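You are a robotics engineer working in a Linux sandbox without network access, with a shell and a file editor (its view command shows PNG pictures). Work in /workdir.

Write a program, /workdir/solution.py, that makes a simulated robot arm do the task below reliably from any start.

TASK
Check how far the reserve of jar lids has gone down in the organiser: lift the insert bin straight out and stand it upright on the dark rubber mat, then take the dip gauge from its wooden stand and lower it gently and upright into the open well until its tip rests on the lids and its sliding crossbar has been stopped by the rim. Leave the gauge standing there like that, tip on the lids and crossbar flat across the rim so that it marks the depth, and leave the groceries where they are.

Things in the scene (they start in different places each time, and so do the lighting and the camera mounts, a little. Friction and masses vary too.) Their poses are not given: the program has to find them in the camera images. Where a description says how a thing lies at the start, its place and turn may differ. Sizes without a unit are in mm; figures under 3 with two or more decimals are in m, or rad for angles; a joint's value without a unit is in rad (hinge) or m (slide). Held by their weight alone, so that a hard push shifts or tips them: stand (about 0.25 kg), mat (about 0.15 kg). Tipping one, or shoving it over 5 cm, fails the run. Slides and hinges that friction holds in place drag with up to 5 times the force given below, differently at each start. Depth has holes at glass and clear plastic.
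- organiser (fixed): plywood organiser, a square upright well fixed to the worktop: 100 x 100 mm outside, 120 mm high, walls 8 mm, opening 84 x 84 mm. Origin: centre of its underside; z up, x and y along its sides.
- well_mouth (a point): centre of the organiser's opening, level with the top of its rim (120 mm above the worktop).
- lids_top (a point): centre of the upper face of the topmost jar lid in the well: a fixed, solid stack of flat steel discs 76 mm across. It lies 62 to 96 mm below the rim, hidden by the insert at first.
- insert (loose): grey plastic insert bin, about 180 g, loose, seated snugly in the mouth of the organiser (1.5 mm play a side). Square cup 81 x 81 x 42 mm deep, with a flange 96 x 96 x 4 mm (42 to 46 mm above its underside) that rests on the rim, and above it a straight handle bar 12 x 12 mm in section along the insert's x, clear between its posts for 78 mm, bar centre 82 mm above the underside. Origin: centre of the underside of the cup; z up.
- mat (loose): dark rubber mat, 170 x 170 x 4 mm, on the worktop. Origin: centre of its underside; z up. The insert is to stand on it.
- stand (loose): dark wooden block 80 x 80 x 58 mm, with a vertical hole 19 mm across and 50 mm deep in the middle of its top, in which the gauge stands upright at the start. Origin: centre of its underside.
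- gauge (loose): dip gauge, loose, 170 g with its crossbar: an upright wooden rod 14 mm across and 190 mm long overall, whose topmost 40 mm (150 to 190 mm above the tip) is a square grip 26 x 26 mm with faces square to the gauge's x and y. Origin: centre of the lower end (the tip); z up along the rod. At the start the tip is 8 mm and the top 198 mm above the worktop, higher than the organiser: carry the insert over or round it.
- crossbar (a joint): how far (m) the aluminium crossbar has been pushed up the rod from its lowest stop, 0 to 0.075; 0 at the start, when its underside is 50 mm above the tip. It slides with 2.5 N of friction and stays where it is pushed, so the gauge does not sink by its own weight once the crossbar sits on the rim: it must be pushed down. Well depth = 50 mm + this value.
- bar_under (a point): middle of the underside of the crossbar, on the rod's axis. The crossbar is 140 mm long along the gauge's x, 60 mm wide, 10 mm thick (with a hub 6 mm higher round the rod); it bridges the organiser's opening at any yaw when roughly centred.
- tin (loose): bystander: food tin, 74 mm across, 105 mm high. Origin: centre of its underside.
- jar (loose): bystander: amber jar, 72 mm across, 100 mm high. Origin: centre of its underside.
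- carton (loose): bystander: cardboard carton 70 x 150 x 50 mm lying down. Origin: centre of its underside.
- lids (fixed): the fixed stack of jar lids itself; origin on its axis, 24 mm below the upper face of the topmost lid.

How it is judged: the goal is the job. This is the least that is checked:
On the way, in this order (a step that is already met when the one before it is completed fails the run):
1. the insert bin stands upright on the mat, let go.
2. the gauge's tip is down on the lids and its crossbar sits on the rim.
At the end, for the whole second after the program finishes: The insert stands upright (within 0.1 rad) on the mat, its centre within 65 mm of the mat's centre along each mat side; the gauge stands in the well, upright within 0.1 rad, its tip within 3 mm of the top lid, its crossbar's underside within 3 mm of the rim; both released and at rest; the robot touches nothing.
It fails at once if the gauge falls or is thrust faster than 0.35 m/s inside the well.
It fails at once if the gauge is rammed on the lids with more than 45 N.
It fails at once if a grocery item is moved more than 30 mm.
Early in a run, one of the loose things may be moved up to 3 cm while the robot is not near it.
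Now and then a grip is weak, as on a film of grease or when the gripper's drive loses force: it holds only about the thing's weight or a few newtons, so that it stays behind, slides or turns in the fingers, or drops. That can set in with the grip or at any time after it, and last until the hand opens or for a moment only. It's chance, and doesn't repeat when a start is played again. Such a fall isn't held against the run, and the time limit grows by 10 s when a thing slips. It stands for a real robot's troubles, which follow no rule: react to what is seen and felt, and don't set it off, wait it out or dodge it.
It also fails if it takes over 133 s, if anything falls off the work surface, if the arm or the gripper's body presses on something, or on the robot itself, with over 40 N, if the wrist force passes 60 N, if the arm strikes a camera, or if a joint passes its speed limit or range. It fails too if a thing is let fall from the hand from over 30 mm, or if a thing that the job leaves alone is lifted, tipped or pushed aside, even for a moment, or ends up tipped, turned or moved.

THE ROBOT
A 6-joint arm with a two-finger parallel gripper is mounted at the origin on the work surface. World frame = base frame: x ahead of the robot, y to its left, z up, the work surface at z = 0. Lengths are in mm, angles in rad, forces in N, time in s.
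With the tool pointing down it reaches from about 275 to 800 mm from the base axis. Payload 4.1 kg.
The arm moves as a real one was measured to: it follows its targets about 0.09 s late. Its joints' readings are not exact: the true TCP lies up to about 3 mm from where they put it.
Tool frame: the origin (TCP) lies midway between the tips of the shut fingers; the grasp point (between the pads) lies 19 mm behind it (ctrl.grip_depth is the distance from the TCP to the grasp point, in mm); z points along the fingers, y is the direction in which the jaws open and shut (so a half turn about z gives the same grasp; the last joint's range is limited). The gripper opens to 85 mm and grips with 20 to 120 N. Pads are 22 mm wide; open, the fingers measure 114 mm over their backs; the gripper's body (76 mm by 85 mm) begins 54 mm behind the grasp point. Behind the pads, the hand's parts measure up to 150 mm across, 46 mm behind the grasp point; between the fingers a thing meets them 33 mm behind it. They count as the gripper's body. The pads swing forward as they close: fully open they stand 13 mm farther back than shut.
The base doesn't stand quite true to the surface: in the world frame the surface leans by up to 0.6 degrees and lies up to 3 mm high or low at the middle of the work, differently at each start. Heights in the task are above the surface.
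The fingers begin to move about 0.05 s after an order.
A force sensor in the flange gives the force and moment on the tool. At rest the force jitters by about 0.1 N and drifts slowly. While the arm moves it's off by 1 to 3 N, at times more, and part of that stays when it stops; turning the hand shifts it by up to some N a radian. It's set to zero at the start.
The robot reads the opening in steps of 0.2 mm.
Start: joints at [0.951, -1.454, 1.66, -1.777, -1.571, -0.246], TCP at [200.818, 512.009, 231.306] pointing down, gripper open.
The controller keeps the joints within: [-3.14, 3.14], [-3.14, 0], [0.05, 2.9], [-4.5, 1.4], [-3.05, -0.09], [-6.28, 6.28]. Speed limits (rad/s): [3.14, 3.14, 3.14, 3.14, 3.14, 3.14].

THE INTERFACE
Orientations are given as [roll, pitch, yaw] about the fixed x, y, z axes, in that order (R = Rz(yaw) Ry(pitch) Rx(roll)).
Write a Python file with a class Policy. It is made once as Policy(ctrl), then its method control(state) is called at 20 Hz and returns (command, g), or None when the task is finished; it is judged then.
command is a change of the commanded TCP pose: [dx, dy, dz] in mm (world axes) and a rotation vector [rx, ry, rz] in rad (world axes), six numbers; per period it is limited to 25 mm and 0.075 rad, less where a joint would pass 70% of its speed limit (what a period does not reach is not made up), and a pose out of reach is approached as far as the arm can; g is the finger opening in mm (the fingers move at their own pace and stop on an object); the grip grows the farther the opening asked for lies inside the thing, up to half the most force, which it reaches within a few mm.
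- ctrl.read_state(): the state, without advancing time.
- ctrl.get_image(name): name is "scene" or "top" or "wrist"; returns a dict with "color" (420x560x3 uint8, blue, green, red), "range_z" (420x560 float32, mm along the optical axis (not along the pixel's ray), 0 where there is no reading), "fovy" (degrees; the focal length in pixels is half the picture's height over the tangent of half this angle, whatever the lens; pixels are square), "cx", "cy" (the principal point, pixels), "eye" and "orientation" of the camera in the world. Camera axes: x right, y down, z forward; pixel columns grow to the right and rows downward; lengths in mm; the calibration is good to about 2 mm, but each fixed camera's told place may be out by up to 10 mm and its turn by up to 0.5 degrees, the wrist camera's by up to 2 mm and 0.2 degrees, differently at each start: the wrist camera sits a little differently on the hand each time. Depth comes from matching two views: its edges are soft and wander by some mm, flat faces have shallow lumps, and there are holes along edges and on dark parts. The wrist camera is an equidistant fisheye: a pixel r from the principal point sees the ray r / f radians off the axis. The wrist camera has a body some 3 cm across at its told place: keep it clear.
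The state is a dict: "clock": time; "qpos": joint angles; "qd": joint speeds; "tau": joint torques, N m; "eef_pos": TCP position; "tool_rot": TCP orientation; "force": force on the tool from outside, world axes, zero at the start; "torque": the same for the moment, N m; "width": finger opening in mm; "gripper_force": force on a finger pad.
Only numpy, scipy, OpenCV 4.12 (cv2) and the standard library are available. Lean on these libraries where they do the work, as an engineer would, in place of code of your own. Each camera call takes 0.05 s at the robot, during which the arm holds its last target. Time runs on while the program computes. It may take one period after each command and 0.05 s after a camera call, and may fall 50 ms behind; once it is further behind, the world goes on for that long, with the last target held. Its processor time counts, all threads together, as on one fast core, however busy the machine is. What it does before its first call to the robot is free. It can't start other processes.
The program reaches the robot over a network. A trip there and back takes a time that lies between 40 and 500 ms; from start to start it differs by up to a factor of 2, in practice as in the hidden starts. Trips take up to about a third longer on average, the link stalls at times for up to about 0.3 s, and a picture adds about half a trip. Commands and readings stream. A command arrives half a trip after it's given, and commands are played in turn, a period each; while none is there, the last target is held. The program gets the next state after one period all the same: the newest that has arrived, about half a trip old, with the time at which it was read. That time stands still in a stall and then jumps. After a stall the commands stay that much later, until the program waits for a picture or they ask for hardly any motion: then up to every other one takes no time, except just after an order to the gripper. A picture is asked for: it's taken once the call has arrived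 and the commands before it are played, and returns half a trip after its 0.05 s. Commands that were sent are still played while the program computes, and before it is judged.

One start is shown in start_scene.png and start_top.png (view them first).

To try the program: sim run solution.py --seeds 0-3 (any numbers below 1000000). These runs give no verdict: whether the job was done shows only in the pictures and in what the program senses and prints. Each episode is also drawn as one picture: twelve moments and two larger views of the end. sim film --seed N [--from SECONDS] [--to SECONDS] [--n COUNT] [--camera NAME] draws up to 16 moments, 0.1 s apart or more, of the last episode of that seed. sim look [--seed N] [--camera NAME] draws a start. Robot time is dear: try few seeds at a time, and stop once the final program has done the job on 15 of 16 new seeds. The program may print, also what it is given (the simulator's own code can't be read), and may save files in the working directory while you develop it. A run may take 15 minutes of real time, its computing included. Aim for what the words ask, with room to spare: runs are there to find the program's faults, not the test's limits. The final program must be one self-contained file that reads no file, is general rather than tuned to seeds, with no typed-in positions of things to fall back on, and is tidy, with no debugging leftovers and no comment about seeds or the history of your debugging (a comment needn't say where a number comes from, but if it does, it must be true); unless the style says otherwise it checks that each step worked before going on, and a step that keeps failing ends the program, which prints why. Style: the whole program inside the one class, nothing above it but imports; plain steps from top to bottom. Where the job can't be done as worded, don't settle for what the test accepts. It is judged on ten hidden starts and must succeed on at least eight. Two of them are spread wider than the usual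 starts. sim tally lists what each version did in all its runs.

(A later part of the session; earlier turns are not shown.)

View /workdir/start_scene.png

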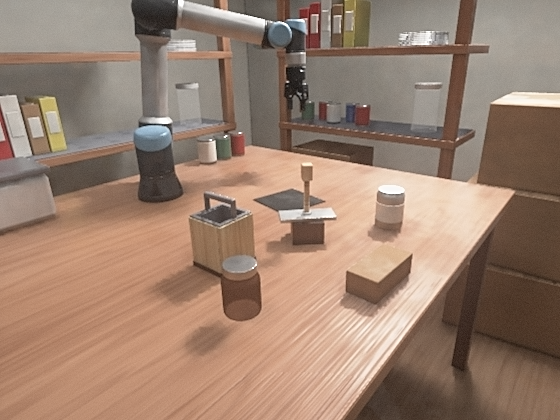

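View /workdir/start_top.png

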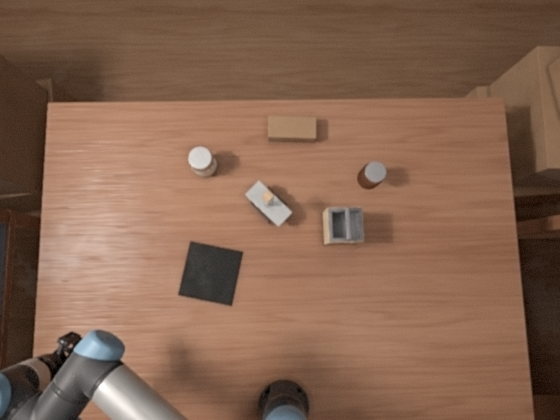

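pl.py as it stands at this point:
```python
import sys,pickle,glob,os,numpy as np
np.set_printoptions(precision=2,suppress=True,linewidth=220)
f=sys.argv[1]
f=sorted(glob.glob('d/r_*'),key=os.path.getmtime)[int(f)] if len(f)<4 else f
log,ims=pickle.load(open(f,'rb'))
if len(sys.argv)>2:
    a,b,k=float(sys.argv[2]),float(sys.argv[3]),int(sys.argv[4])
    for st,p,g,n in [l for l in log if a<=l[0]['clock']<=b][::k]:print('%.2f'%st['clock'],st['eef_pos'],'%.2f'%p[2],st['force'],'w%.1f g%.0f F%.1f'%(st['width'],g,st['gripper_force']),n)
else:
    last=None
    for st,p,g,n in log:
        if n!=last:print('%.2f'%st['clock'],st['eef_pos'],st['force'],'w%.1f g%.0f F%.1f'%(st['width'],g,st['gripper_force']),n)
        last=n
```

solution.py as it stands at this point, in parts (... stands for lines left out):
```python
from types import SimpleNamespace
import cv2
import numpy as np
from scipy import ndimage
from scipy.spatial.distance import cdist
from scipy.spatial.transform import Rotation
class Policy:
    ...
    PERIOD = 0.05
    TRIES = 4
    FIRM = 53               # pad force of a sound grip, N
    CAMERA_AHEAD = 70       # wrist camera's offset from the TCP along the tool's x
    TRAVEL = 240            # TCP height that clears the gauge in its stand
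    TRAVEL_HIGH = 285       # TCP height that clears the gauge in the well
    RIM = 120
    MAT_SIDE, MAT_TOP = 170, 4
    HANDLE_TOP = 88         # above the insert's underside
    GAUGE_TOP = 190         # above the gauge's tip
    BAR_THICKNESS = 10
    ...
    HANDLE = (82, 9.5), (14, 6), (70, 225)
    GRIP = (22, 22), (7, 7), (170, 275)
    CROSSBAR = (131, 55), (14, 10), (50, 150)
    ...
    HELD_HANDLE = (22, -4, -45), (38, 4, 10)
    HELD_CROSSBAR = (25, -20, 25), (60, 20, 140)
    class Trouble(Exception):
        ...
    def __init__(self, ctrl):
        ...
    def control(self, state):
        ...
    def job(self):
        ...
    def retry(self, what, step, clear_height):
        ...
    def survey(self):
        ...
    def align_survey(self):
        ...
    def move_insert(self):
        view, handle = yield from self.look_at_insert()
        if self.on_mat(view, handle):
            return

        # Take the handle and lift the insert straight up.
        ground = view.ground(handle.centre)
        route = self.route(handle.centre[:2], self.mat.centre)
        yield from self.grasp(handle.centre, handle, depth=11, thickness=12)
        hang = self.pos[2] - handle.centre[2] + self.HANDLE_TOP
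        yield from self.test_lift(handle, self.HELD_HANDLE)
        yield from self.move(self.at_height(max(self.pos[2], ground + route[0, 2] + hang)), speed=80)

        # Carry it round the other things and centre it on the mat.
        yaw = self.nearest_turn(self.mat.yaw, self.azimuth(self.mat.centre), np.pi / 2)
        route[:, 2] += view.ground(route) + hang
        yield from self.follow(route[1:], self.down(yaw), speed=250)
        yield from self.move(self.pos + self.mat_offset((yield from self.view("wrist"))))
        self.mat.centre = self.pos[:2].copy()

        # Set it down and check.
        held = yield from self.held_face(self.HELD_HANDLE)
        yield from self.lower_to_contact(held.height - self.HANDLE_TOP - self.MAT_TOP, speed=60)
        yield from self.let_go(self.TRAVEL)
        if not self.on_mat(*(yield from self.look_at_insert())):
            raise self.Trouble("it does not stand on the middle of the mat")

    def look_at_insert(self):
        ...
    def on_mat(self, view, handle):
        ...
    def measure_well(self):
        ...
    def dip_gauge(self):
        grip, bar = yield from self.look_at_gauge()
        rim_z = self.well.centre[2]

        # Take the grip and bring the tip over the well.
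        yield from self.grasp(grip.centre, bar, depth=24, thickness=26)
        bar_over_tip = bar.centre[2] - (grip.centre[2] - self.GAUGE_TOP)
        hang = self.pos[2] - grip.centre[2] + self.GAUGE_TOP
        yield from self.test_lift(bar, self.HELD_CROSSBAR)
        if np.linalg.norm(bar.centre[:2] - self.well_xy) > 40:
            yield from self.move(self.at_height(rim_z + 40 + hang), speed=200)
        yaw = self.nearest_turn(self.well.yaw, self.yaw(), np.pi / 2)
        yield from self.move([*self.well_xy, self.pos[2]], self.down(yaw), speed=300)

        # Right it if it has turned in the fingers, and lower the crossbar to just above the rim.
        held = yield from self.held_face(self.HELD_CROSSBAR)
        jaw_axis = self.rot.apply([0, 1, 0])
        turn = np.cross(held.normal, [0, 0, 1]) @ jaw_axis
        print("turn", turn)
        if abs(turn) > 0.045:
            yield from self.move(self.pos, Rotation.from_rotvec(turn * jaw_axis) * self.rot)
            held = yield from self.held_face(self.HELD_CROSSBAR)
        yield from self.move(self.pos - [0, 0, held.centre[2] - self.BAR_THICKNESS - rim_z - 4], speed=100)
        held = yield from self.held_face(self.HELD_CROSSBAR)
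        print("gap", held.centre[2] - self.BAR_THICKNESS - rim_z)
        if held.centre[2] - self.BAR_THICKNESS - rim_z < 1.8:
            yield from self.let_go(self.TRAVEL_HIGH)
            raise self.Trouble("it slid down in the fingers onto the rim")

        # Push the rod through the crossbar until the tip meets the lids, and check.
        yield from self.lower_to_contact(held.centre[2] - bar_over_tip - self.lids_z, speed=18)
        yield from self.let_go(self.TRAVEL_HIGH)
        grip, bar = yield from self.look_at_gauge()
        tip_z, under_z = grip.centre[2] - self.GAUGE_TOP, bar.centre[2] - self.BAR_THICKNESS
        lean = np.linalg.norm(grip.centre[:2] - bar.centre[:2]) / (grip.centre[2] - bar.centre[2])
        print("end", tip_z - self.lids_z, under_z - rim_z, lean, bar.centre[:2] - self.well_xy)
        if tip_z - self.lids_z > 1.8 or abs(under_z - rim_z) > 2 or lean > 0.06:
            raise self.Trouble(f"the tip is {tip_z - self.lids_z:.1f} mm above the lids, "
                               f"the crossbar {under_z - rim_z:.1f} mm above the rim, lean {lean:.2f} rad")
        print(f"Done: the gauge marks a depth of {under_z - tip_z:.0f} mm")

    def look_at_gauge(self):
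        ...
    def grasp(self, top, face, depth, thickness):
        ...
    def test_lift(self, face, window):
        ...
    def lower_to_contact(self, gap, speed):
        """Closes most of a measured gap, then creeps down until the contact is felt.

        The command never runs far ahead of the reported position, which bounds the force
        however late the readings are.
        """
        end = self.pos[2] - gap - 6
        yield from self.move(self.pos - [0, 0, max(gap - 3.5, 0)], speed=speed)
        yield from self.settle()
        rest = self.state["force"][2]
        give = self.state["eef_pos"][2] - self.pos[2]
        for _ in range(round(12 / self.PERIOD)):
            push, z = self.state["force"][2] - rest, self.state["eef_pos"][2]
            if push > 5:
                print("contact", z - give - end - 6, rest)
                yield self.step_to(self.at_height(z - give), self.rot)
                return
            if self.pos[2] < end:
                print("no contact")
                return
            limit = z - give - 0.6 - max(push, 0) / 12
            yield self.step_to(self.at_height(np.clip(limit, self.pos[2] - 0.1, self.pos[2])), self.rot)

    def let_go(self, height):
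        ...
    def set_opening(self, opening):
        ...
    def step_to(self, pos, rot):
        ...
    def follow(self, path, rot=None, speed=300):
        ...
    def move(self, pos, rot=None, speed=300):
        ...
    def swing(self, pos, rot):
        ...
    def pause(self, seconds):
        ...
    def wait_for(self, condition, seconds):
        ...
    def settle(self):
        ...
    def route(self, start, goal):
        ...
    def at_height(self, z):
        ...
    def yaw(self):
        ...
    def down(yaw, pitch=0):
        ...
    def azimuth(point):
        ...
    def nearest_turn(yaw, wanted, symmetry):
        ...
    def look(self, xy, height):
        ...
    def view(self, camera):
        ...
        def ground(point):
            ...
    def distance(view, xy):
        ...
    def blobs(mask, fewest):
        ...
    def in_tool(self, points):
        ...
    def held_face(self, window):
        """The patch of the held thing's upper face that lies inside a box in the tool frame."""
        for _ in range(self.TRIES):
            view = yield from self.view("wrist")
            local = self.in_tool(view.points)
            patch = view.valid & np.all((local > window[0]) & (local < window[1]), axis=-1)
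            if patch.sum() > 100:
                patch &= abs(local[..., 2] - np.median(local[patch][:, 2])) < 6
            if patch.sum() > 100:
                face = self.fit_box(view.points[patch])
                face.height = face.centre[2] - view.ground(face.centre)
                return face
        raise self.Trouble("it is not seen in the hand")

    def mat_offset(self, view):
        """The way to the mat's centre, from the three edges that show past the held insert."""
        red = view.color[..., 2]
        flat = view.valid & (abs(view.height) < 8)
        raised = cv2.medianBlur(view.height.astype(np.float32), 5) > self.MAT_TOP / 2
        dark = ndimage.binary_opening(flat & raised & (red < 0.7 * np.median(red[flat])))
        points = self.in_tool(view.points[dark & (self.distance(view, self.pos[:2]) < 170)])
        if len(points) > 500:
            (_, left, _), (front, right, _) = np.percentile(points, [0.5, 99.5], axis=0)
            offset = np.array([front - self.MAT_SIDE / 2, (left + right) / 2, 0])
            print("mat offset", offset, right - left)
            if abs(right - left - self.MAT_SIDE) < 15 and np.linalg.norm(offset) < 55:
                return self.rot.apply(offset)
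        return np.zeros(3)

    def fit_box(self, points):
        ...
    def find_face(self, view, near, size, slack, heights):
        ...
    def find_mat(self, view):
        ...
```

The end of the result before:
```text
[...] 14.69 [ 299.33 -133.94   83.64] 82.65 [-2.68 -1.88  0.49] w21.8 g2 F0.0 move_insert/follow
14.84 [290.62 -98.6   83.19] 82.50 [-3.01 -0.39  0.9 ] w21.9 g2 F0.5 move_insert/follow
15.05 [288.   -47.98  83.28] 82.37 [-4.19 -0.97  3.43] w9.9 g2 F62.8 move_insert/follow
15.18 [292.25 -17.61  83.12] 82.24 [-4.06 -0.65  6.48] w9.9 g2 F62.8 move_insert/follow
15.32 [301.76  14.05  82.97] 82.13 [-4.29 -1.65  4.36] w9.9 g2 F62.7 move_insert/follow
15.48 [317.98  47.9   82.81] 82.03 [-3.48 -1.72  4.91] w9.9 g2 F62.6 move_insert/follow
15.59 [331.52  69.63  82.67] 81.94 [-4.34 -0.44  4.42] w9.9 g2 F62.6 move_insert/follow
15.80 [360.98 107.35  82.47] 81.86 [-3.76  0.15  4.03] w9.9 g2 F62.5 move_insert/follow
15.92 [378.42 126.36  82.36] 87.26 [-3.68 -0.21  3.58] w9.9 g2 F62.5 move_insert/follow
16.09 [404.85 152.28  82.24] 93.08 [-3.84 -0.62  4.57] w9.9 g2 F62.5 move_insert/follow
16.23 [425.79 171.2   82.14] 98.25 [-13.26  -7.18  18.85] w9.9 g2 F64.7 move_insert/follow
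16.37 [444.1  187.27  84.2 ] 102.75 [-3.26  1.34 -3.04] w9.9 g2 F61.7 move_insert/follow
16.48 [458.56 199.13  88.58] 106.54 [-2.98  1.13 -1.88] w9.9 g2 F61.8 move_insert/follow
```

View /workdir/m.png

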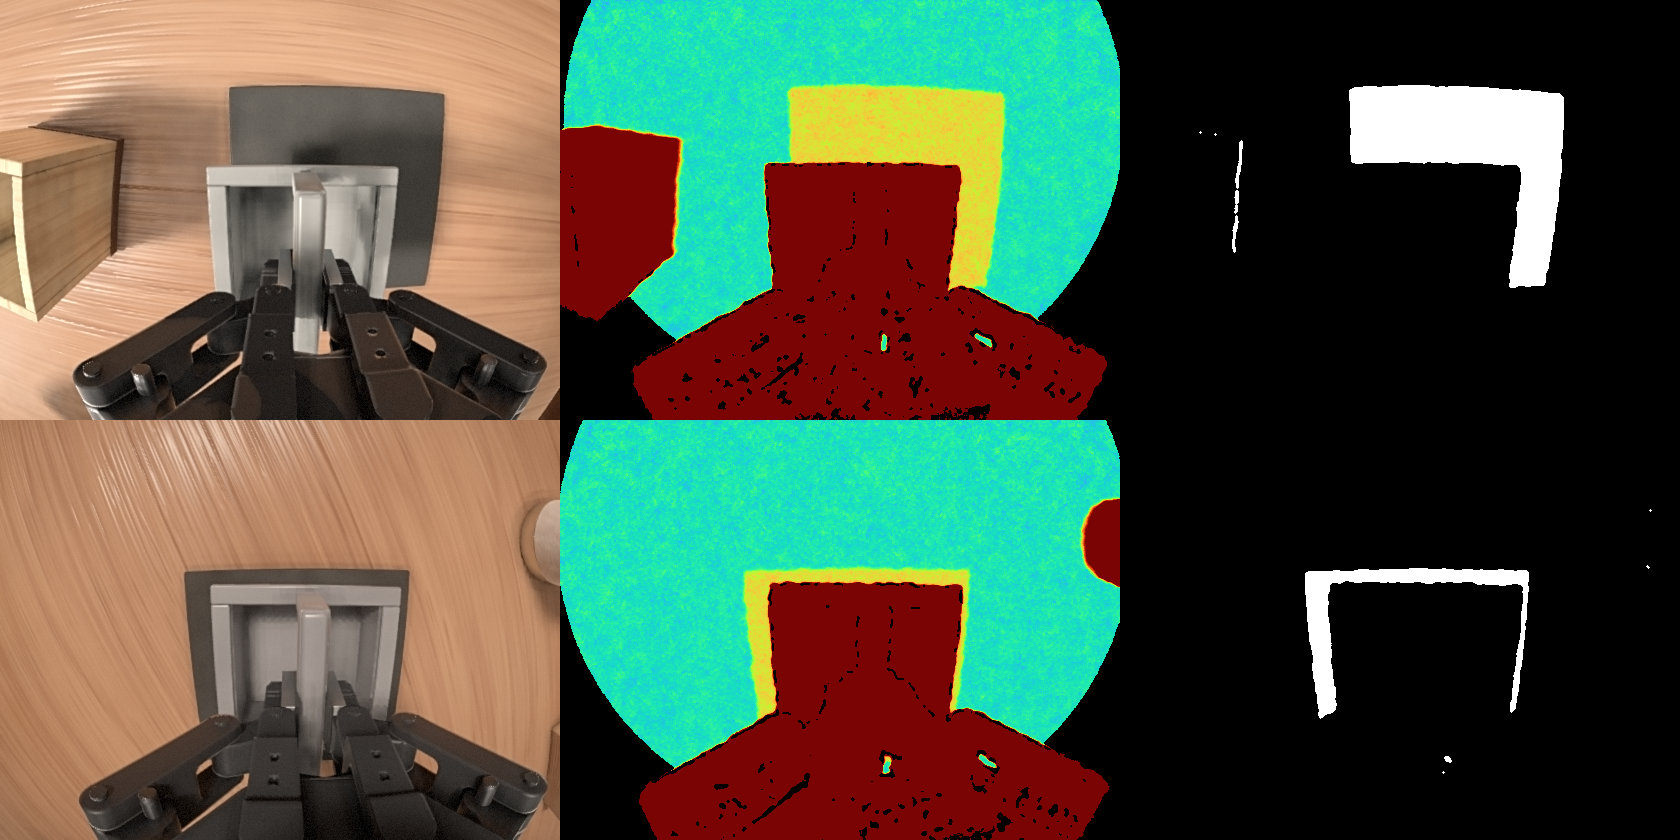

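```bash
cd /workdir; python3 - <<'E'
s=open('solution.py').read()
def R(a,b):
    global s
    assert s.count(a)==1,(a,s.count(a)); s=s.replace(a,b)
R("(red < 0.7 * np.median(red[flat])))\n        points","(red < 0.7 * np.median(red[flat])), np.ones((6, 6)))\n        points")
R("end = self.pos[2] - gap - 6","end = self.pos[2] - gap - 14       # the thing may ride up in the fingers")
R("z - give - end - 6","z - give - end - 14")
R("round(12 / self.PERIOD)","round(20 / self.PERIOD)")
R("self.lids_z > 1.8","self.lids_z > 1.3")
open('solution.py','w').write(s)
w=open('wrap.txt').read().replace("        if r is None or","""        nm='/'.join(names[2:]); s._n=getattr(s,'_n',{})
        def inject(key,cond,g):
            if key not in s._n and cond: s._n[key]=7; print('inject',key,st['clock'])
            if s._n.get(key,0)>0: s._n[key]-=1; return (r[0],g)
            return r
        r=inject('A',nm=='move_insert/follow' and s.pos[2]<102 and np.linalg.norm(s.pos[:2]-s.well_xy)>170,20.)
        if r is None or""")+"""
    def lower_to_contact(s,gap,speed):
        if speed<30 and 'B' not in s._n:
            s._n['B']=0; print('inject B'); yield from s.move(s.pos-[0,0,gap/2],speed=speed)
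        else: yield from super().lower_to_contact(gap,speed)
"""
open('inj.py','w').write(s+w)
E
sim run inj.py --seeds 1,3
```

```text
seed 1: ran (77.42 s, 0.27 s of it while the program computed)
  peaks (forces smoothed over 0.04 s; joint_speed as a share of its limit): {'wrist_N': 11.95, 'joint_speed': 0.31}
  printed:
    shift [ 5.7  -7.46]
    risen 17.50003694391948
    inject A 12.775
    At 14 s, trying to stand the insert on the mat: it slipped out of the fingers
    risen 16.89657496786771
    mat offset [25.67 16.37  0.  ] 167.18063920069642
    contact -0.286488259361775 -2.276009007697882
    risen 17.620656649330687
    turn 0.0053818674144310045
    gap 4.030363322804419
    inject B
    end 17.598685289152826 0.655120798023745 0.008611921948577926 [-0.98  1.89]
    At 58 s, trying to stand the gauge in the well: the tip is 17.6 mm above the lids, the crossbar 0.7 mm above the rim, lean 0.01 rad
    risen 17.895272213193216
    turn 0.007095901285095355
    gap 3.9834169200403835
    contact -0.8371193582518401 2.9636450711858364
    end -0.005687426322481315 0.7469818422871413 0.012199057665118236 [-0.69  2.22]
    Done: the gauge marks a depth of 81 mm
    /workdir/d/r_22121800801.pkl
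seed 3: ran (93.82 s, 0.18 s of it while the program computed)
  peaks (forces smoothed over 0.04 s; joint_speed as a share of its limit): {'wrist_N': 13.51, 'joint_speed': 0.36}
  printed:
    shift [-0.25 10.89]
    risen 17.361136300649875
    inject A 13.2667
    At 14 s, trying to stand the insert on the mat: it slipped out of the fingers
    risen 17.090099235587555
    mat offset [-1.29  1.27  0.  ] 167.56559873405837
    contact -0.24905741649041602 -2.551866632826094
    risen 17.55583932191126
    turn -0.0053552044114205145
    gap 4.171141792537526
    inject B
    end 8.32174408313071 0.6143096969465205 0.011822524418384493 [1.12 1.39]
    At 58 s, trying to stand the gauge in the well: the tip is 8.3 mm above the lids, the crossbar 0.6 mm above the rim, lean 0.01 rad
    risen 17.7630272792173
    turn -0.010005231046942918
    gap 3.9275290488144776
    end -0.46655431144100135 0.7623479442584369 0.005783247860642231 [0.78 0.72]
    Done: the gauge marks a depth of 64 mm
    /workdir/d/r_22121507177.pkl
seed 1 drawn, picture: /workdir/pics/film_20_1.png
seed 3 drawn, picture: /workdir/pics/film_20_3.png
2 run
```

View /workdir/pics/film_20_3.png

```bash
cd /workdir; python3 pl.py d/r_22121507177.pkl 66 92 12
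```

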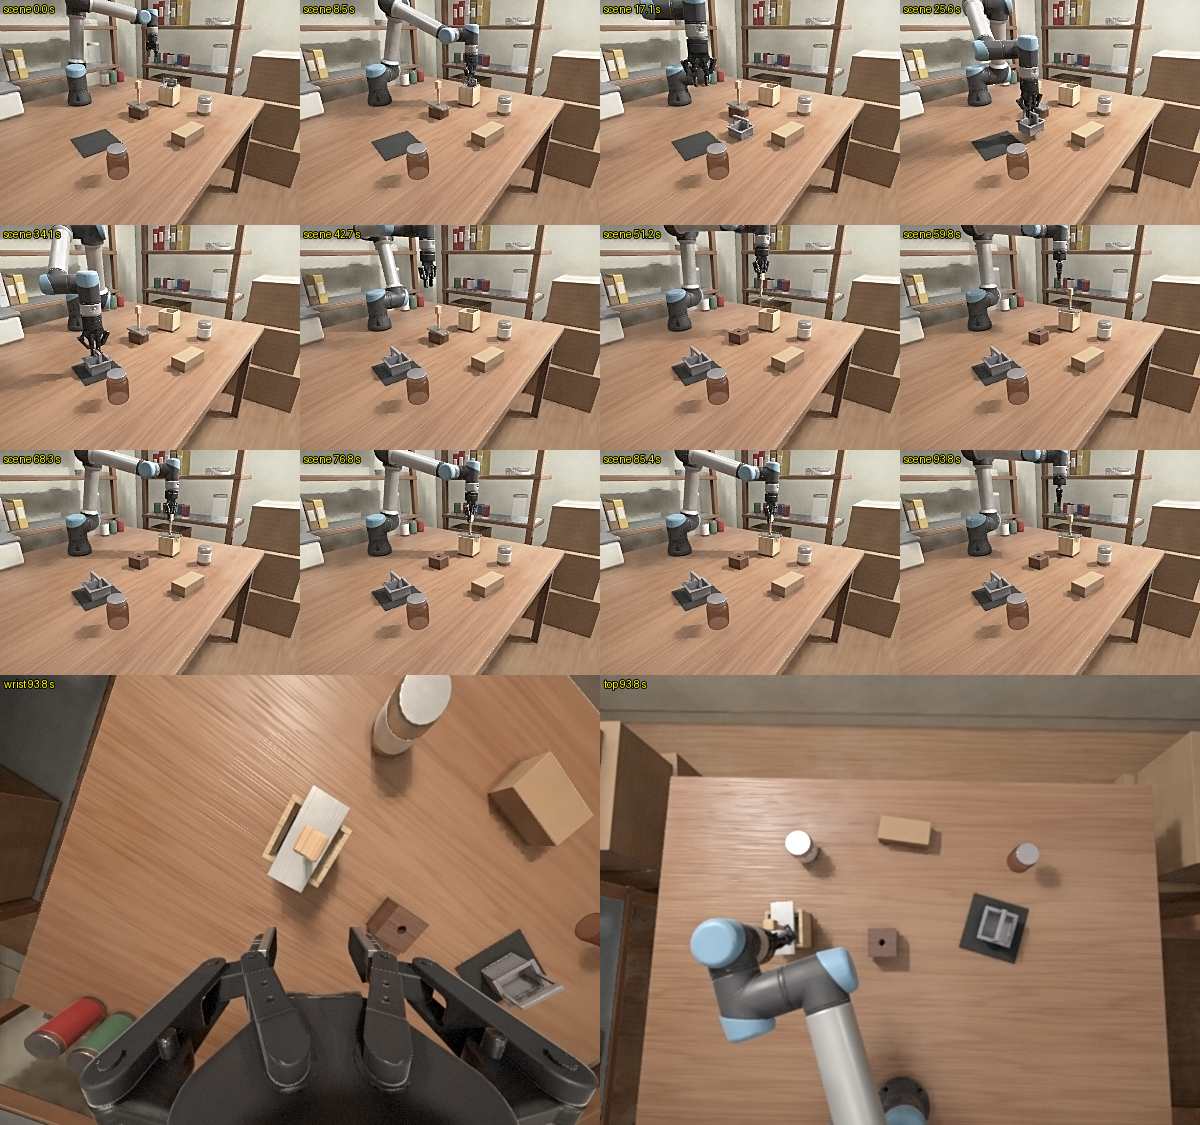

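```text
66.01 [475.92 331.33 230.05] 227.30 [ 0.74 -1.09 -1.8 ] w25.3 g16 F59.0 dip_gauge/move/follow
67.32 [475.93 331.32 215.35] 214.05 [ 0.42 -1.24 -2.1 ] w25.3 g16 F59.0 dip_gauge/lower_to_contact/lower_to_contact/move/follow
67.88 [475.94 331.32 214.94] 207.37 [ 0.39 -1.12 -2.36] w25.3 g16 F59.0 dip_gauge/lower_to_contact/lower_to_contact/settle
68.51 [476.04 331.35 208.2 ] 207.37 [-0.53 -1.85  2.46] w25.3 g16 F59.3 dip_gauge/lower_to_contact/lower_to_contact/settle
69.14 [476.05 331.34 207.57] 206.87 [-0.42 -2.    2.28] w25.3 g16 F59.3 dip_gauge/lower_to_contact/lower_to_contact
69.70 [476.07 331.34 207.14] 206.38 [-0.36 -1.97  2.3 ] w25.3 g16 F59.3 dip_gauge/lower_to_contact/lower_to_contact
70.33 [476.05 331.34 206.6 ] 205.79 [ 0.34 -2.21  2.46] w25.3 g16 F59.3 dip_gauge/lower_to_contact/lower_to_contact
70.88 [476.06 331.33 206.07] 205.31 [-0.01 -1.88  2.38] w25.3 g16 F59.3 dip_gauge/lower_to_contact/lower_to_contact
71.52 [476.07 331.34 205.65] 204.83 [-0.38 -2.2   2.5 ] w25.3 g16 F59.3 dip_gauge/lower_to_contact/lower_to_contact
72.12 [476.05 331.33 205.07] 204.25 [-0.45 -2.36  2.48] w25.3 g16 F59.3 dip_gauge/lower_to_contact/lower_to_contact
72.71 [476.07 331.34 204.49] 203.64 [-0.47 -2.16  2.87] w25.3 g16 F59.3 dip_gauge/lower_to_contact/lower_to_contact
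73.34 [476.08 331.34 203.88] 203.02 [-0.14 -2.58  2.96] w25.3 g16 F59.3 dip_gauge/lower_to_contact/lower_to_contact
73.94 [476.1  331.36 203.4 ] 202.43 [-0.71 -2.61  4.18] w25.3 g16 F59.4 dip_gauge/lower_to_contact/lower_to_contact
74.51 [476.2  331.35 202.9 ] 201.87 [ 0.09 -2.78  4.97] w25.3 g16 F59.6 dip_gauge/lower_to_contact/lower_to_contact
75.11 [476.23 331.35 202.38] 201.34 [ 0.14 -2.91  4.91] w25.3 g16 F59.6 dip_gauge/lower_to_contact/lower_to_contact
75.70 [476.24 331.34 201.84] 200.81 [ 0.35 -2.76  5.04] w25.3 g16 F59.6 dip_gauge/lower_to_contact/lower_to_contact
76.34 [476.25 331.37 201.35] 200.31 [ 0.24 -2.46  5.22] w25.3 g16 F59.6 dip_gauge/lower_to_contact/lower_to_contact
76.94 [476.25 331.35 200.8 ] 199.74 [ 0.38 -2.49  5.4 ] w25.3 g16 F59.6 dip_gauge/lower_to_contact/lower_to_contact
77.54 [476.24 331.37 200.24] 199.20 [ 0.15 -2.35  5.14] w25.3 g16 F59.6 dip_gauge/lower_to_contact/lower_to_contact
78.13 [476.25 331.36 199.7 ] 198.71 [-0.17 -2.5   4.52] w25.3 g16 F59.6 dip_gauge/lower_to_contact/lower_to_contact
78.75 [476.26 331.36 199.21] 198.17 [-0.19 -2.9   5.09] w25.3 g16 F59.6 dip_gauge/lower_to_contact/lower_to_contact
79.30 [476.25 331.35 198.71] 197.70 [-0.14 -2.3   4.78] w25.3 g16 F59.6 dip_gauge/lower_to_contact/lower_to_contact
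79.88 [476.24 331.36 198.25] 197.24 [ 0.22 -2.4   4.78] w25.3 g16 F59.6 dip_gauge/lower_to_contact/lower_to_contact
80.53 [476.25 331.36 197.77] 196.78 [ 0.24 -2.56  4.55] w25.3 g16 F59.6 dip_gauge/lower_to_contact/lower_to_contact
81.09 [476.24 331.35 197.31] 196.35 [-0.31 -2.47  4.13] w25.3 g16 F59.6 dip_gauge/lower_to_contact/lower_to_contact
81.72 [476.25 331.36 196.85] 195.89 [-0.46 -2.41  4.17] w25.3 g16 F59.6 dip_gauge/lower_to_contact/lower_to_contact
82.30 [476.26 331.35 196.38] 195.39 [-0.25 -2.46  4.53] w25.3 g16 F59.6 dip_gauge/lower_to_contact/lower_to_contact
82.84 [476.25 331.34 195.95] 194.92 [-0.23 -2.6   4.99] w25.3 g16 F59.6 dip_gauge/lower_to_contact/lower_to_contact
83.52 [476.26 331.35 195.42] 194.45 [-0.   -2.46  4.29] w25.3 g16 F59.6 dip_gauge/lower_to_contact/lower_to_contact
84.15 [476.26 331.33 194.9 ] 194.10 [ 0.12 -1.97  4.33] w25.3 g16 F59.5 dip_gauge/lower_to_contact/lower_to_contact
84.70 [476.26 331.36 194.7 ] 193.70 [ 0.11 -2.06  4.56] w25.3 g16 F59.5 dip_gauge/lower_to_contact/lower_to_contact
85.33 [476.27 331.33 194.19] 193.16 [-0.14 -2.14  5.03] w25.3 g16 F59.5 dip_gauge/lower_to_contact/lower_to_contact
85.92 [476.25 331.36 193.67] 192.66 [-0.04 -1.96  4.57] w25.3 g16 F59.5 dip_gauge/lower_to_contact/lower_to_contact
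86.52 [476.26 331.35 193.15] 192.14 [ 0.1  -1.76  4.75] w25.3 g16 F59.5 dip_gauge/lower_to_contact/lower_to_contact
87.13 [476.25 331.35 192.65] 191.65 [ 0.07 -1.78  4.71] w25.3 g16 F59.5 dip_gauge/lower_to_contact/lower_to_contact
87.62 [476.25 331.35 192.22] 191.19 [-0.14 -2.15  5.02] w25.3 g16 F59.5 dip_gauge/lower_to_contact/lower_to_contact
88.34 [476.26 331.34 191.63] 190.62 [ 0.26 -1.96  4.7 ] w25.3 g16 F59.4 dip_gauge/lower_to_contact/lower_to_contact
88.94 [476.26 331.35 191.16] 190.14 [ 0.11 -1.95  5.09] w25.3 g20 F59.5 dip_gauge/let_go/set_opening
89.55 [476.36 331.39 191.08] 190.14 [-1.32 -2.66 10.29] w25.3 g55 F60.3 dip_gauge/let_go/pause
90.06 [475.98 331.35 190.12] 263.00 [-0.17 -0.58 -0.31] w55.3 g55 F0.0 dip_gauge/let_go/move/follow
90.74 [476.1  331.4  259.62] 285.00 [ 1.24 -2.    0.37] w55.3 g55 F0.0 dip_gauge/look_at_gauge/look/swing/follow
```

```bash
cd /workdir; python3 - <<'E'
import re
s=open('solution.py').read()
def R(a,b):
    global s
    assert s.count(a)==1,(a,s.count(a)); s=s.replace(a,b)
a=s.index("        # Right it if it has turned"); b=s.index("        # Push the rod")
s=s[:a]+'''        # Lower it in two stages, righting it if it has turned in the fingers.
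        gap = self.pos[2] - hang + bar_over_tip - self.BAR_THICKNESS - rim_z
        for wanted_gap in (30, 4):
            yield from self.move(self.pos - [0, 0, max(gap - wanted_gap, 0)], speed=100)
            held = yield from self.held_face(self.HELD_CROSSBAR)
            jaw_axis = self.rot.apply([0, 1, 0])
            turn = np.cross(held.normal, [0, 0, 1]) @ jaw_axis
            if abs(turn) > 0.045:
                yield from self.move(self.pos, Rotation.from_rotvec(turn * jaw_axis) * self.rot)
                held = yield from self.held_face(self.HELD_CROSSBAR)
            gap = held.centre[2] - self.BAR_THICKNESS - rim_z
            if gap < 1.8:
                yield from self.let_go(self.TRAVEL_HIGH)
                raise self.Trouble("it slid down in the fingers onto the rim")

'''+s[b:]
R("""        yield from self.move(self.pos + self.mat_offset((yield from self.view("wrist"))))
        self.mat.centre = self.pos[:2].copy()
""","""        view = yield from self.view("wrist")
        self.mat.centre = (self.pos + self.mat_offset(view))[:2]
        yield from self.move([*self.mat.centre, view.ground(self.mat.centre) + self.MAT_TOP + 28 + hang])
""")
R(".clip(35)",".clip(42)")
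s=re.sub(r' *print\("(shift|risen|end|contact|no contact|mat offset)".*\n','',s)
R('''        print(f"Done: the gauge marks a depth of {under_z - tip_z:.0f} mm")''','''        print(f"Done: the gauge marks a depth of {under_z - tip_z:.0f} mm "
              f"(tip {tip_z - self.lids_z:+.1f} mm from the lids, crossbar {under_z - rim_z:+.1f} mm "
              f"from the rim, lean {lean:.2f} rad)")''')
open('solution.py','w').write(s)
E
cat solution.py; python3 -m pyflakes solution.py
```

```text
from types import SimpleNamespace

import cv2
import numpy as np
from scipy import ndimage
from scipy.spatial.distance import cdist
from scipy.spatial.transform import Rotation


class Policy:
    """Moves the insert from the organiser to the mat, then dips the gauge in the well.

    The job is a generator that yields one command per period. Lengths are in mm.
    """

    PERIOD = 0.05
    TRIES = 4
    FIRM = 53               # pad force of a sound grip, N
    CAMERA_AHEAD = 70       # wrist camera's offset from the TCP along the tool's x
    TRAVEL = 240            # TCP height that clears the gauge in its stand
    TRAVEL_HIGH = 285       # TCP height that clears the gauge in the well
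    RIM = 120
    MAT_SIDE, MAT_TOP = 170, 4
    HANDLE_TOP = 88         # above the insert's underside
    GAUGE_TOP = 190         # above the gauge's tip
    BAR_THICKNESS = 10

    # Upper faces as the wrist camera's depth shows them: size, its slack, range of heights.
    HANDLE = (82, 9.5), (14, 6), (70, 225)
    GRIP = (22, 22), (7, 7), (170, 275)
    CROSSBAR = (131, 55), (14, 10), (50, 150)

    # Boxes in the tool frame where the camera sees the upper face of a held thing.
    HELD_HANDLE = (22, -4, -45), (38, 4, 10)
    HELD_CROSSBAR = (25, -20, 25), (60, 20, 140)

    class Trouble(Exception):
        """A step did not work."""

    def __init__(self, ctrl):
        self.ctrl = ctrl
        self.state = ctrl.read_state()
        self.pos = np.array(self.state["eef_pos"], float)
        self.rot = Rotation.from_euler("xyz", self.state["tool_rot"])
        self.opening = 85.0
        self.held_width = None      # finger opening while a thing is held
        self.target_xy = None       # where the thing being handled was last seen or held
        self.steps = self.job()

    def control(self, state):
        self.state = state
        try:
            if self.held_width is not None:
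                self.target_xy = state["eef_pos"][:2]
                if state["width"] < self.held_width - 4:
                    self.held_width = None
                    return self.steps.throw(self.Trouble("it slipped out of the fingers")), self.opening
            return next(self.steps), self.opening
        except StopIteration:
            return None
        except self.Trouble as reason:
            print(f"Stopped: {reason}")
            return None

    # ---------------------------------------------------------------- the job

    def job(self):
        yield from self.retry("find the things", self.survey, self.TRAVEL)
        yield from self.retry("find the insert", self.align_survey, self.TRAVEL)
        yield from self.retry("stand the insert on the mat", self.move_insert, self.TRAVEL)
        yield from self.retry("measure the well", self.measure_well, self.TRAVEL)
        self.target_xy = self.gauge_xy
        yield from self.retry("stand the gauge in the well", self.dip_gauge, self.TRAVEL_HIGH)

    def retry(self, what, step, clear_height):
        """Runs a step until it works, backing off with an open hand in between."""
        for _ in range(self.TRIES):
            try:
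                return (yield from step())
            except self.Trouble as reason:
                print(f"At {self.state['clock']:.0f} s, trying to {what}: {reason}")
            if self.held_width is not None:
                raise self.Trouble(f"could not {what}, and it is not safe to let go")
            yield from self.let_go(clear_height)
        raise self.Trouble(f"could not {what} in {self.TRIES} tries")

    def survey(self):
        """Finds everything roughly in the top camera's picture."""
        view = yield from self.view("top")
        robot = ndimage.binary_dilation(view.valid & (view.height > 230), iterations=8)
        seen = view.valid & ~robot
        gauges, wells = [], []
        for blob in self.blobs(ndimage.binary_closing(seen & (view.height > 113)), 30):
            xy, height = view.points[blob & seen][:, :2], view.height[blob & seen]
            if np.sum(height > 178) > 10:
                gauges.append(xy[height > 165])
            elif len(xy) > 150 and np.ptp(xy, axis=0).max() < 180:
                wells.append(xy)
        self.mat = self.find_mat(view)
        if not gauges or not wells or self.mat is None:
            raise self.Trouble("the top camera does not show the gauge, the organiser and the mat")
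        self.gauge_xy = np.median(max(gauges, key=len), axis=0)
        self.well_xy = max(wells, key=len).mean(axis=0)
        things = seen & (view.height > 25) & (self.distance(view, self.well_xy) > 100)
        self.obstacles = np.c_[view.points[things][:, :2], view.height[things]][::5]

    def align_survey(self):
        """Shifts the survey by the top camera's error, as the wrist camera shows it at the insert."""
        self.target_xy = self.well_xy
        _, handle = yield from self.look_at_insert()
        shift = handle.centre[:2] - self.well_xy
        for xy in (self.well_xy, self.gauge_xy, self.mat.centre, self.obstacles[:, :2]):
            xy += shift

    def move_insert(self):
        view, handle = yield from self.look_at_insert()
        if self.on_mat(view, handle):
            return

        # Take the handle and lift the insert straight up.
        ground = view.ground(handle.centre)
        route = self.route(handle.centre[:2], self.mat.centre)
        yield from self.grasp(handle.centre, handle, depth=11, thickness=12)
        hang = self.pos[2] - handle.centre[2] + self.HANDLE_TOP
        yield from self.test_lift(handle, self.HELD_HANDLE)
        yield from self.move(self.at_height(max(self.pos[2], ground + route[0, 2] + hang)), speed=80)

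        # Carry it round the other things and centre it on the mat.
        yaw = self.nearest_turn(self.mat.yaw, self.azimuth(self.mat.centre), np.pi / 2)
        route[:, 2] += view.ground(route) + hang
        yield from self.follow(route[1:], self.down(yaw), speed=250)
        view = yield from self.view("wrist")
        self.mat.centre = (self.pos + self.mat_offset(view))[:2]
        yield from self.move([*self.mat.centre, view.ground(self.mat.centre) + self.MAT_TOP + 28 + hang])

        # Set it down and check.
        held = yield from self.held_face(self.HELD_HANDLE)
        yield from self.lower_to_contact(held.height - self.HANDLE_TOP - self.MAT_TOP, speed=60)
        yield from self.let_go(self.TRAVEL)
        if not self.on_mat(*(yield from self.look_at_insert())):
            raise self.Trouble("it does not stand on the middle of the mat")

    def look_at_insert(self):
        view = yield from self.look(self.target_xy, self.TRAVEL)
        view.valid &= abs(view.height - self.RIM) > 3       # a side of the rim looks like the handle
        handle = self.find_face(view, self.target_xy, *self.HANDLE)
        if handle is None:
            raise self.Trouble("no upright insert is in sight")
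        self.target_xy = handle.centre[:2]
        return view, handle

    def on_mat(self, view, handle):
        mat = self.find_mat(view)
        if mat is not None and np.linalg.norm(mat.centre - self.mat.centre) < 60:
            self.mat = mat
        offset = Rotation.from_euler("z", -self.mat.yaw).apply([*(handle.centre[:2] - self.mat.centre), 0])
        underside = handle.centre[2] - self.HANDLE_TOP - view.ground(handle.centre)
        return abs(offset).max() < 35 and abs(underside - self.MAT_TOP) < 3

    def measure_well(self):
        view = yield from self.look(self.well_xy, self.TRAVEL)
        rim = view.valid & (self.distance(view, self.well_xy) < 95) & (abs(view.height - self.RIM) < 4)
        if rim.sum() < 500:
            raise self.Trouble("the rim is not in sight")
        self.well = self.fit_box(view.points[rim])
        self.well_xy = self.well.centre[:2]
        depth = self.well.centre[2] - view.points[..., 2]
        lids = view.valid & (self.distance(view, self.well_xy) < 25) & (depth > 55) & (depth < 103)
        if abs(self.well.size - 98).max() > 10 or lids.sum() < 100:
            raise self.Trouble("the open well and its lids are not in sight")
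        self.lids_z = np.median(view.points[lids][:, 2])

    def dip_gauge(self):
        grip, bar = yield from self.look_at_gauge()
        rim_z = self.well.centre[2]

        # Take the grip and bring the tip over the well.
        yield from self.grasp(grip.centre, bar, depth=24, thickness=26)
        bar_over_tip = bar.centre[2] - (grip.centre[2] - self.GAUGE_TOP)
        hang = self.pos[2] - grip.centre[2] + self.GAUGE_TOP
        yield from self.test_lift(bar, self.HELD_CROSSBAR)
        if np.linalg.norm(bar.centre[:2] - self.well_xy) > 40:
            yield from self.move(self.at_height(rim_z + 40 + hang), speed=200)
        yaw = self.nearest_turn(self.well.yaw, self.yaw(), np.pi / 2)
        yield from self.move([*self.well_xy, self.pos[2]], self.down(yaw), speed=300)

        # Lower it in two stages, righting it if it has turned in the fingers.
        gap = self.pos[2] - hang + bar_over_tip - self.BAR_THICKNESS - rim_z
        for wanted_gap in (30, 4):
            yield from self.move(self.pos - [0, 0, max(gap - wanted_gap, 0)], speed=100)
            held = yield from self.held_face(self.HELD_CROSSBAR)
            jaw_axis = self.rot.apply([0, 1, 0])
            turn = np.cross(held.normal, [0, 0, 1]) @ jaw_axis
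            if abs(turn) > 0.045:
                yield from self.move(self.pos, Rotation.from_rotvec(turn * jaw_axis) * self.rot)
                held = yield from self.held_face(self.HELD_CROSSBAR)
            gap = held.centre[2] - self.BAR_THICKNESS - rim_z
            if gap < 1.8:
                yield from self.let_go(self.TRAVEL_HIGH)
                raise self.Trouble("it slid down in the fingers onto the rim")

        # Push the rod through the crossbar until the tip meets the lids, and check.
        yield from self.lower_to_contact(held.centre[2] - bar_over_tip - self.lids_z, speed=18)
        yield from self.let_go(self.TRAVEL_HIGH)
        grip, bar = yield from self.look_at_gauge()
        tip_z, under_z = grip.centre[2] - self.GAUGE_TOP, bar.centre[2] - self.BAR_THICKNESS
        lean = np.linalg.norm(grip.centre[:2] - bar.centre[:2]) / (grip.centre[2] - bar.centre[2])
        if tip_z - self.lids_z > 1.3 or abs(under_z - rim_z) > 2 or lean > 0.06:
            raise self.Trouble(f"the tip is {tip_z - self.lids_z:.1f} mm above the lids, "
                               f"the crossbar {under_z - rim_z:.1f} mm above the rim, lean {lean:.2f} rad")
        print(f"Done: the gauge marks a depth of {under_z - tip_z:.0f} mm "
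              f"(tip {tip_z - self.lids_z:+.1f} mm from the lids, crossbar {under_z - rim_z:+.1f} mm "
              f"from the rim, lean {lean:.2f} rad)")

    def look_at_gauge(self):
        view = yield from self.look(self.target_xy, self.TRAVEL_HIGH)
        grip = self.find_face(view, self.target_xy, *self.GRIP)
        bar = self.find_face(view, self.target_xy, *self.CROSSBAR)
        if grip is not None:
            self.target_xy = grip.centre[:2]
        if grip is None or bar is None:
            raise self.Trouble("no upright gauge is in sight")
        return grip, bar

    # ---------------------------------------------------------------- hand

    def grasp(self, top, face, depth, thickness):
        """Closes the pads across a thing, the given depth below its top and square to a face of it."""
        yaw = self.nearest_turn(face.yaw, self.yaw(), np.pi)
        pitch = np.arcsin(face.normal[:2] @ [np.cos(yaw), np.sin(yaw)])
        rot = self.down(yaw, pitch if abs(pitch) > 0.06 else 0)
        inward, across = rot.apply([0, 0, 1]), rot.apply([0, 1, 0])
        tcp = top + inward * (depth + self.ctrl.grip_depth)
        self.opening = thickness + 30.0
        yield from self.move(top - inward * max(20, self.pos[2] - top[2] - 30), rot)
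        yield from self.move(tcp, speed=120)
        yield from self.settle()
        free = self.state["force"]
        yield from self.set_opening(thickness - 10)
        yield from self.wait_for(lambda: self.state["gripper_force"] > self.FIRM, 2.0)
        yield from self.pause(0.25)
        if abs(self.state["width"] - thickness) > 4 or self.state["gripper_force"] < self.FIRM:
            raise self.Trouble("the fingers did not get a firm grip")
        self.held_width = self.state["width"]
        for _ in range(3):
            sideways = (self.state["force"] - free) @ across
            if abs(sideways) < 4:
                break
            yield from self.move(self.pos + across * np.clip(sideways / 12, -1.2, 1.2))
            yield from self.pause(0.8)

    def test_lift(self, face, window):
        """Lifts the thing a little; sets it back if it has not come along or the grip has weakened."""
        lift = 18
        yield from self.move(self.pos + [0, 0, lift], speed=80)
        held = yield from self.held_face(window)
        risen = (held.centre - face.centre) @ face.normal / face.normal[2]
        force = self.state["gripper_force"]
        if risen < lift - 3 or force < self.FIRM:
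            yield from self.move(self.pos - [0, 0, np.clip(risen - 1, 0, lift)], speed=30)
            yield from self.let_go(self.pos[2])
            raise self.Trouble(f"weak grip: it rose {risen:.0f} of {lift} mm, held with {force:.0f} N")

    def lower_to_contact(self, gap, speed):
        """Closes most of a measured gap, then creeps down until the contact is felt.

        The command never runs far ahead of the reported position, which bounds the force
        however late the readings are.
        """
        end = self.pos[2] - gap - 14       # the thing may ride up in the fingers
        yield from self.move(self.pos - [0, 0, max(gap - 3.5, 0)], speed=speed)
        yield from self.settle()
        rest = self.state["force"][2]
        give = self.state["eef_pos"][2] - self.pos[2]
        for _ in range(round(20 / self.PERIOD)):
            push, z = self.state["force"][2] - rest, self.state["eef_pos"][2]
            if push > 5:
                yield self.step_to(self.at_height(z - give), self.rot)
                return
            if self.pos[2] < end:
                return
            limit = z - give - 0.6 - max(push, 0) / 12
            yield self.step_to(self.at_height(np.clip(limit, self.pos[2] - 0.1, self.pos[2])), self.rot)

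    def let_go(self, height):
        """Opens the fingers and rises clear."""
        self.held_width = None
        yield from self.set_opening(min(self.state["width"] + 30, 85))
        yield from self.pause(0.2)
        yield from self.move(self.at_height(max(height, self.pos[2])), speed=200)

    def set_opening(self, opening):
        for self.opening in np.linspace(self.opening, opening, 11)[1:]:
            yield np.zeros(6)

    # ---------------------------------------------------------------- arm

    def step_to(self, pos, rot):
        """The command that takes the commanded pose to the given one."""
        command = np.r_[pos - self.pos, (rot * self.rot.inv()).as_rotvec()]
        self.pos, self.rot = np.array(pos, float), rot
        return command

    def follow(self, path, rot=None, speed=300):
        """Runs smoothly along a polyline while turning to the given orientation."""
        path = np.vstack([self.pos, path])
        along = np.r_[0, np.cumsum(np.linalg.norm(np.diff(path, axis=0), axis=1) + 1e-9)]
        first = self.rot
        turn = np.zeros(3) if rot is None else (rot * first.inv()).as_rotvec()
        duration = max(1.5 * along[-1] / speed, 1.5 * np.linalg.norm(turn) / 1.2, np.sqrt(along[-1] / 200))
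        for t in np.linspace(0, 1, int(duration / self.PERIOD) + 3)[1:]:
            share = t * t * (3 - 2 * t)
            pos = np.array([np.interp(share * along[-1], along, axis) for axis in path.T])
            yield self.step_to(pos, Rotation.from_rotvec(share * turn) * first)

    def move(self, pos, rot=None, speed=300):
        yield from self.follow([pos], rot, speed)

    def swing(self, pos, rot):
        """Moves in an arc round the base."""
        angle = np.linspace(self.azimuth(self.pos), self.azimuth(pos), 30)
        radius = np.linspace(np.hypot(*self.pos[:2]), np.hypot(*pos[:2]), 30)
        height = np.linspace(self.pos[2], pos[2], 30)
        yield from self.follow(np.c_[radius * np.cos(angle), radius * np.sin(angle), height], rot, 400)

    def pause(self, seconds):
        for _ in range(round(seconds / self.PERIOD)):
            yield np.zeros(6)

    def wait_for(self, condition, seconds):
        for _ in range(round(seconds / self.PERIOD)):
            if condition():
                return True
            yield np.zeros(6)
        return False

    def settle(self):
        """Waits until the readings show the arm at rest near its commanded place."""
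        mark = self.state
        for _ in range(round(2.5 / self.PERIOD)):
            here = self.state["eef_pos"]
            if np.linalg.norm(here - self.pos) > 2.5 or np.linalg.norm(here - mark["eef_pos"]) > 0.08:
                mark = self.state
            elif self.state["clock"] - mark["clock"] > 0.24:
                return
            yield np.zeros(6)

    def route(self, start, goal):
        """A short, low path for the insert's underside that keeps clear of everything."""
        chord = goal - start
        side = np.array([-chord[1], chord[0]]) / max(np.linalg.norm(chord), 1)
        t = np.linspace(0, 1, 50)[:, None]
        best, lowest = None, np.inf
        for bulge in np.arange(-300, 301, 20):
            for fullness in (0.5, 1):
                xy = start + t * chord + bulge * side * abs(np.sin(np.pi * t)) ** fullness
                room = cdist(xy, self.obstacles[:, :2])
                over_things = self.obstacles[:, 2] + 20 - 2.5 * np.maximum(room - 110, 0)
                over_well = self.RIM + 25 - 2.5 * np.maximum(cdist(xy, [self.well_xy]) - 145, 0)
                z = np.hstack([over_things, over_well]).max(axis=1).clip(42)
                crowding = 10 * np.maximum(110 - room.min(axis=1), 0)
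                reach = np.linalg.norm(xy, axis=1)
                length = np.linalg.norm(np.diff(xy, axis=0), axis=1)
                cost = length @ (z + crowding + 50)[1:] + 1e6 * np.sum((reach < 290) | (reach > 760))
                if cost < lowest:
                    best, lowest = np.c_[xy, z], cost
        best[:, 2] = ndimage.uniform_filter1d(ndimage.maximum_filter1d(best[:, 2], 7), 7)
        return best

    def at_height(self, z):
        return np.array([*self.pos[:2], z])

    def yaw(self):
        return self.azimuth(self.rot.apply([1, 0, 0]))

    @staticmethod
    def down(yaw, pitch=0):
        return Rotation.from_euler("xyz", [np.pi, pitch, yaw])

    @staticmethod
    def azimuth(point):
        return np.arctan2(point[1], point[0])

    @staticmethod
    def nearest_turn(yaw, wanted, symmetry):
        return yaw + symmetry * np.round((wanted - yaw) / symmetry)

    # ---------------------------------------------------------------- cameras

    def look(self, xy, height):
        """Puts the wrist camera straight above a place and takes a picture."""
        yaw = self.azimuth(xy)
        radius = np.clip(np.linalg.norm(xy) - self.CAMERA_AHEAD, 295, 740)
        yield from self.swing([radius * np.cos(yaw), radius * np.sin(yaw), height], self.down(yaw))
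        return (yield from self.view("wrist"))

    def view(self, camera):
        """A picture as world points, with their heights above the worktop."""
        yield from self.pause(0.15)
        image = self.ctrl.get_image(camera)
        self.state = self.ctrl.read_state()
        depth = cv2.medianBlur(image["range_z"], 3)
        rows, cols = np.indices(depth.shape)
        focal = depth.shape[0] / 2 / np.tan(np.radians(image["fovy"]) / 2)
        x, y = (cols - image["cx"]) / focal, (rows - image["cy"]) / focal
        if camera == "wrist":
            angle = np.hypot(x, y) + 1e-9
            x, y = x * np.tan(angle) / angle, y * np.tan(angle) / angle
        turn = Rotation.from_euler("xyz", image["orientation"]).as_matrix()
        points = np.dstack([x * depth, y * depth, depth]) @ turn.T + image["eye"]
        valid = depth > 0
        if camera == "wrist":
            valid &= np.linalg.norm(points[..., :2] - image["eye"][:2], axis=-1) < 280
        else:
            valid &= (points[..., 0] > 150) & (np.linalg.norm(points[..., :2], axis=-1) < 950)
        low = points[valid & (abs(points[..., 2]) < 30)][::11]
        basis = np.c_[low[:, :2], np.ones(len(low))]
        plane = np.array([0, 0, np.median(low[:, 2])])
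        for band in (10, 5, 2.5, 2):
            inliers = abs(basis @ plane - low[:, 2]) < band
            plane = np.linalg.lstsq(basis[inliers], low[inliers, 2], rcond=None)[0]

        def ground(point):
            return point[..., :2] @ plane[:2] + plane[2]

        return SimpleNamespace(color=image["color"], points=points, valid=valid,
                               height=points[..., 2] - ground(points), ground=ground)

    @staticmethod
    def distance(view, xy):
        return np.linalg.norm(view.points[..., :2] - xy, axis=-1)

    @staticmethod
    def blobs(mask, fewest):
        labels, _ = ndimage.label(mask)
        return [labels == label for label in np.flatnonzero(np.bincount(labels.ravel()) > fewest) if label]

    def in_tool(self, points):
        return (points - self.pos) @ self.rot.as_matrix()

    def held_face(self, window):
        """The patch of the held thing's upper face that lies inside a box in the tool frame."""
        for _ in range(self.TRIES):
            view = yield from self.view("wrist")
            local = self.in_tool(view.points)
            patch = view.valid & np.all((local > window[0]) & (local < window[1]), axis=-1)
            if patch.sum() > 100:
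                patch &= abs(local[..., 2] - np.median(local[patch][:, 2])) < 6
            if patch.sum() > 100:
                face = self.fit_box(view.points[patch])
                face.height = face.centre[2] - view.ground(face.centre)
                return face
        raise self.Trouble("it is not seen in the hand")

    def mat_offset(self, view):
        """The way to the mat's centre, from the three edges that show past the held insert."""
        red = view.color[..., 2]
        flat = view.valid & (abs(view.height) < 8)
        raised = cv2.medianBlur(view.height.astype(np.float32), 5) > self.MAT_TOP / 2
        dark = ndimage.binary_opening(flat & raised & (red < 0.7 * np.median(red[flat])), np.ones((6, 6)))
        points = self.in_tool(view.points[dark & (self.distance(view, self.pos[:2]) < 170)])
        if len(points) > 500:
            (_, left, _), (front, right, _) = np.percentile(points, [0.5, 99.5], axis=0)
            offset = np.array([front - self.MAT_SIDE / 2, (left + right) / 2, 0])
            if abs(right - left - self.MAT_SIDE) < 15 and np.linalg.norm(offset) < 55:
                return self.rot.apply(offset)
        return np.zeros(3)

    def fit_box(self, points):
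        """Centre, yaw of the long side, size and normal of a flat rectangular patch."""
        xy = points[:, :2]
        rough = np.radians(cv2.minAreaRect(xy.astype(np.float32))[2])
        sample = xy[::1 + len(xy) // 1500]
        yaws = rough + np.linspace(-0.1, 0.1, 21)
        axes = np.moveaxis([[np.cos(yaws), np.sin(yaws)], [-np.sin(yaws), np.cos(yaws)]], -1, 0)
        lower, upper = np.percentile(axes @ sample.T, [1.5, 98.5], axis=-1)
        best = np.argmin(np.prod(upper - lower, axis=1))
        size = upper[best] - lower[best]
        centre = (upper[best] + lower[best]) / 2 @ axes[best]
        slope = np.linalg.lstsq(np.c_[xy - centre, np.ones(len(xy))], points[:, 2], rcond=None)[0]
        z = np.median(points[:, 2] - (xy - centre) @ slope[:2])
        normal = np.r_[-slope[:2], 1] / np.linalg.norm(np.r_[slope[:2], 1])
        return SimpleNamespace(centre=np.r_[centre, z], size=np.sort(size)[::-1], normal=normal,
                               yaw=yaws[best] + (np.pi / 2 if size[1] > size[0] else 0))

    def find_face(self, view, near, size, slack, heights):
        """The upward face of the given size and height that lies nearest to a place."""
        height = cv2.medianBlur(view.height.astype(np.float32), 5)
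        smooth = cv2.morphologyEx(height, cv2.MORPH_GRADIENT, np.ones((3, 3))) < 2.5
        best, nearest = None, 150
        for blob in self.blobs(smooth & view.valid & (height > heights[0]) & (height < heights[1]), 200):
            face = self.fit_box(view.points[blob])
            distance = np.linalg.norm(face.centre[:2] - near)
            if np.all(abs(face.size - size) < slack) and distance < nearest:
                best, nearest = face, distance
        return best

    def find_mat(self, view):
        """The dark square lying flat on the worktop."""
        flat = view.valid & (abs(view.height) < 14)
        red = cv2.medianBlur(view.color[..., 2], 3)
        for share in (0.35, 0.45, 0.55, 0.7):
            dark = ndimage.binary_opening(flat & (red < share * np.median(red[flat])))
            for blob in self.blobs(dark, 1000):
                xy = view.points[blob][:, :2].astype(np.float32)
                centre, size, angle = cv2.minAreaRect(xy)
                square = cv2.contourArea(cv2.convexHull(xy)) > 0.88 * np.prod(size)
                if square and abs(np.array(size) - self.MAT_SIDE).max() < 14:
                    return SimpleNamespace(centre=np.array(centre), yaw=np.radians(angle))
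        return None
```

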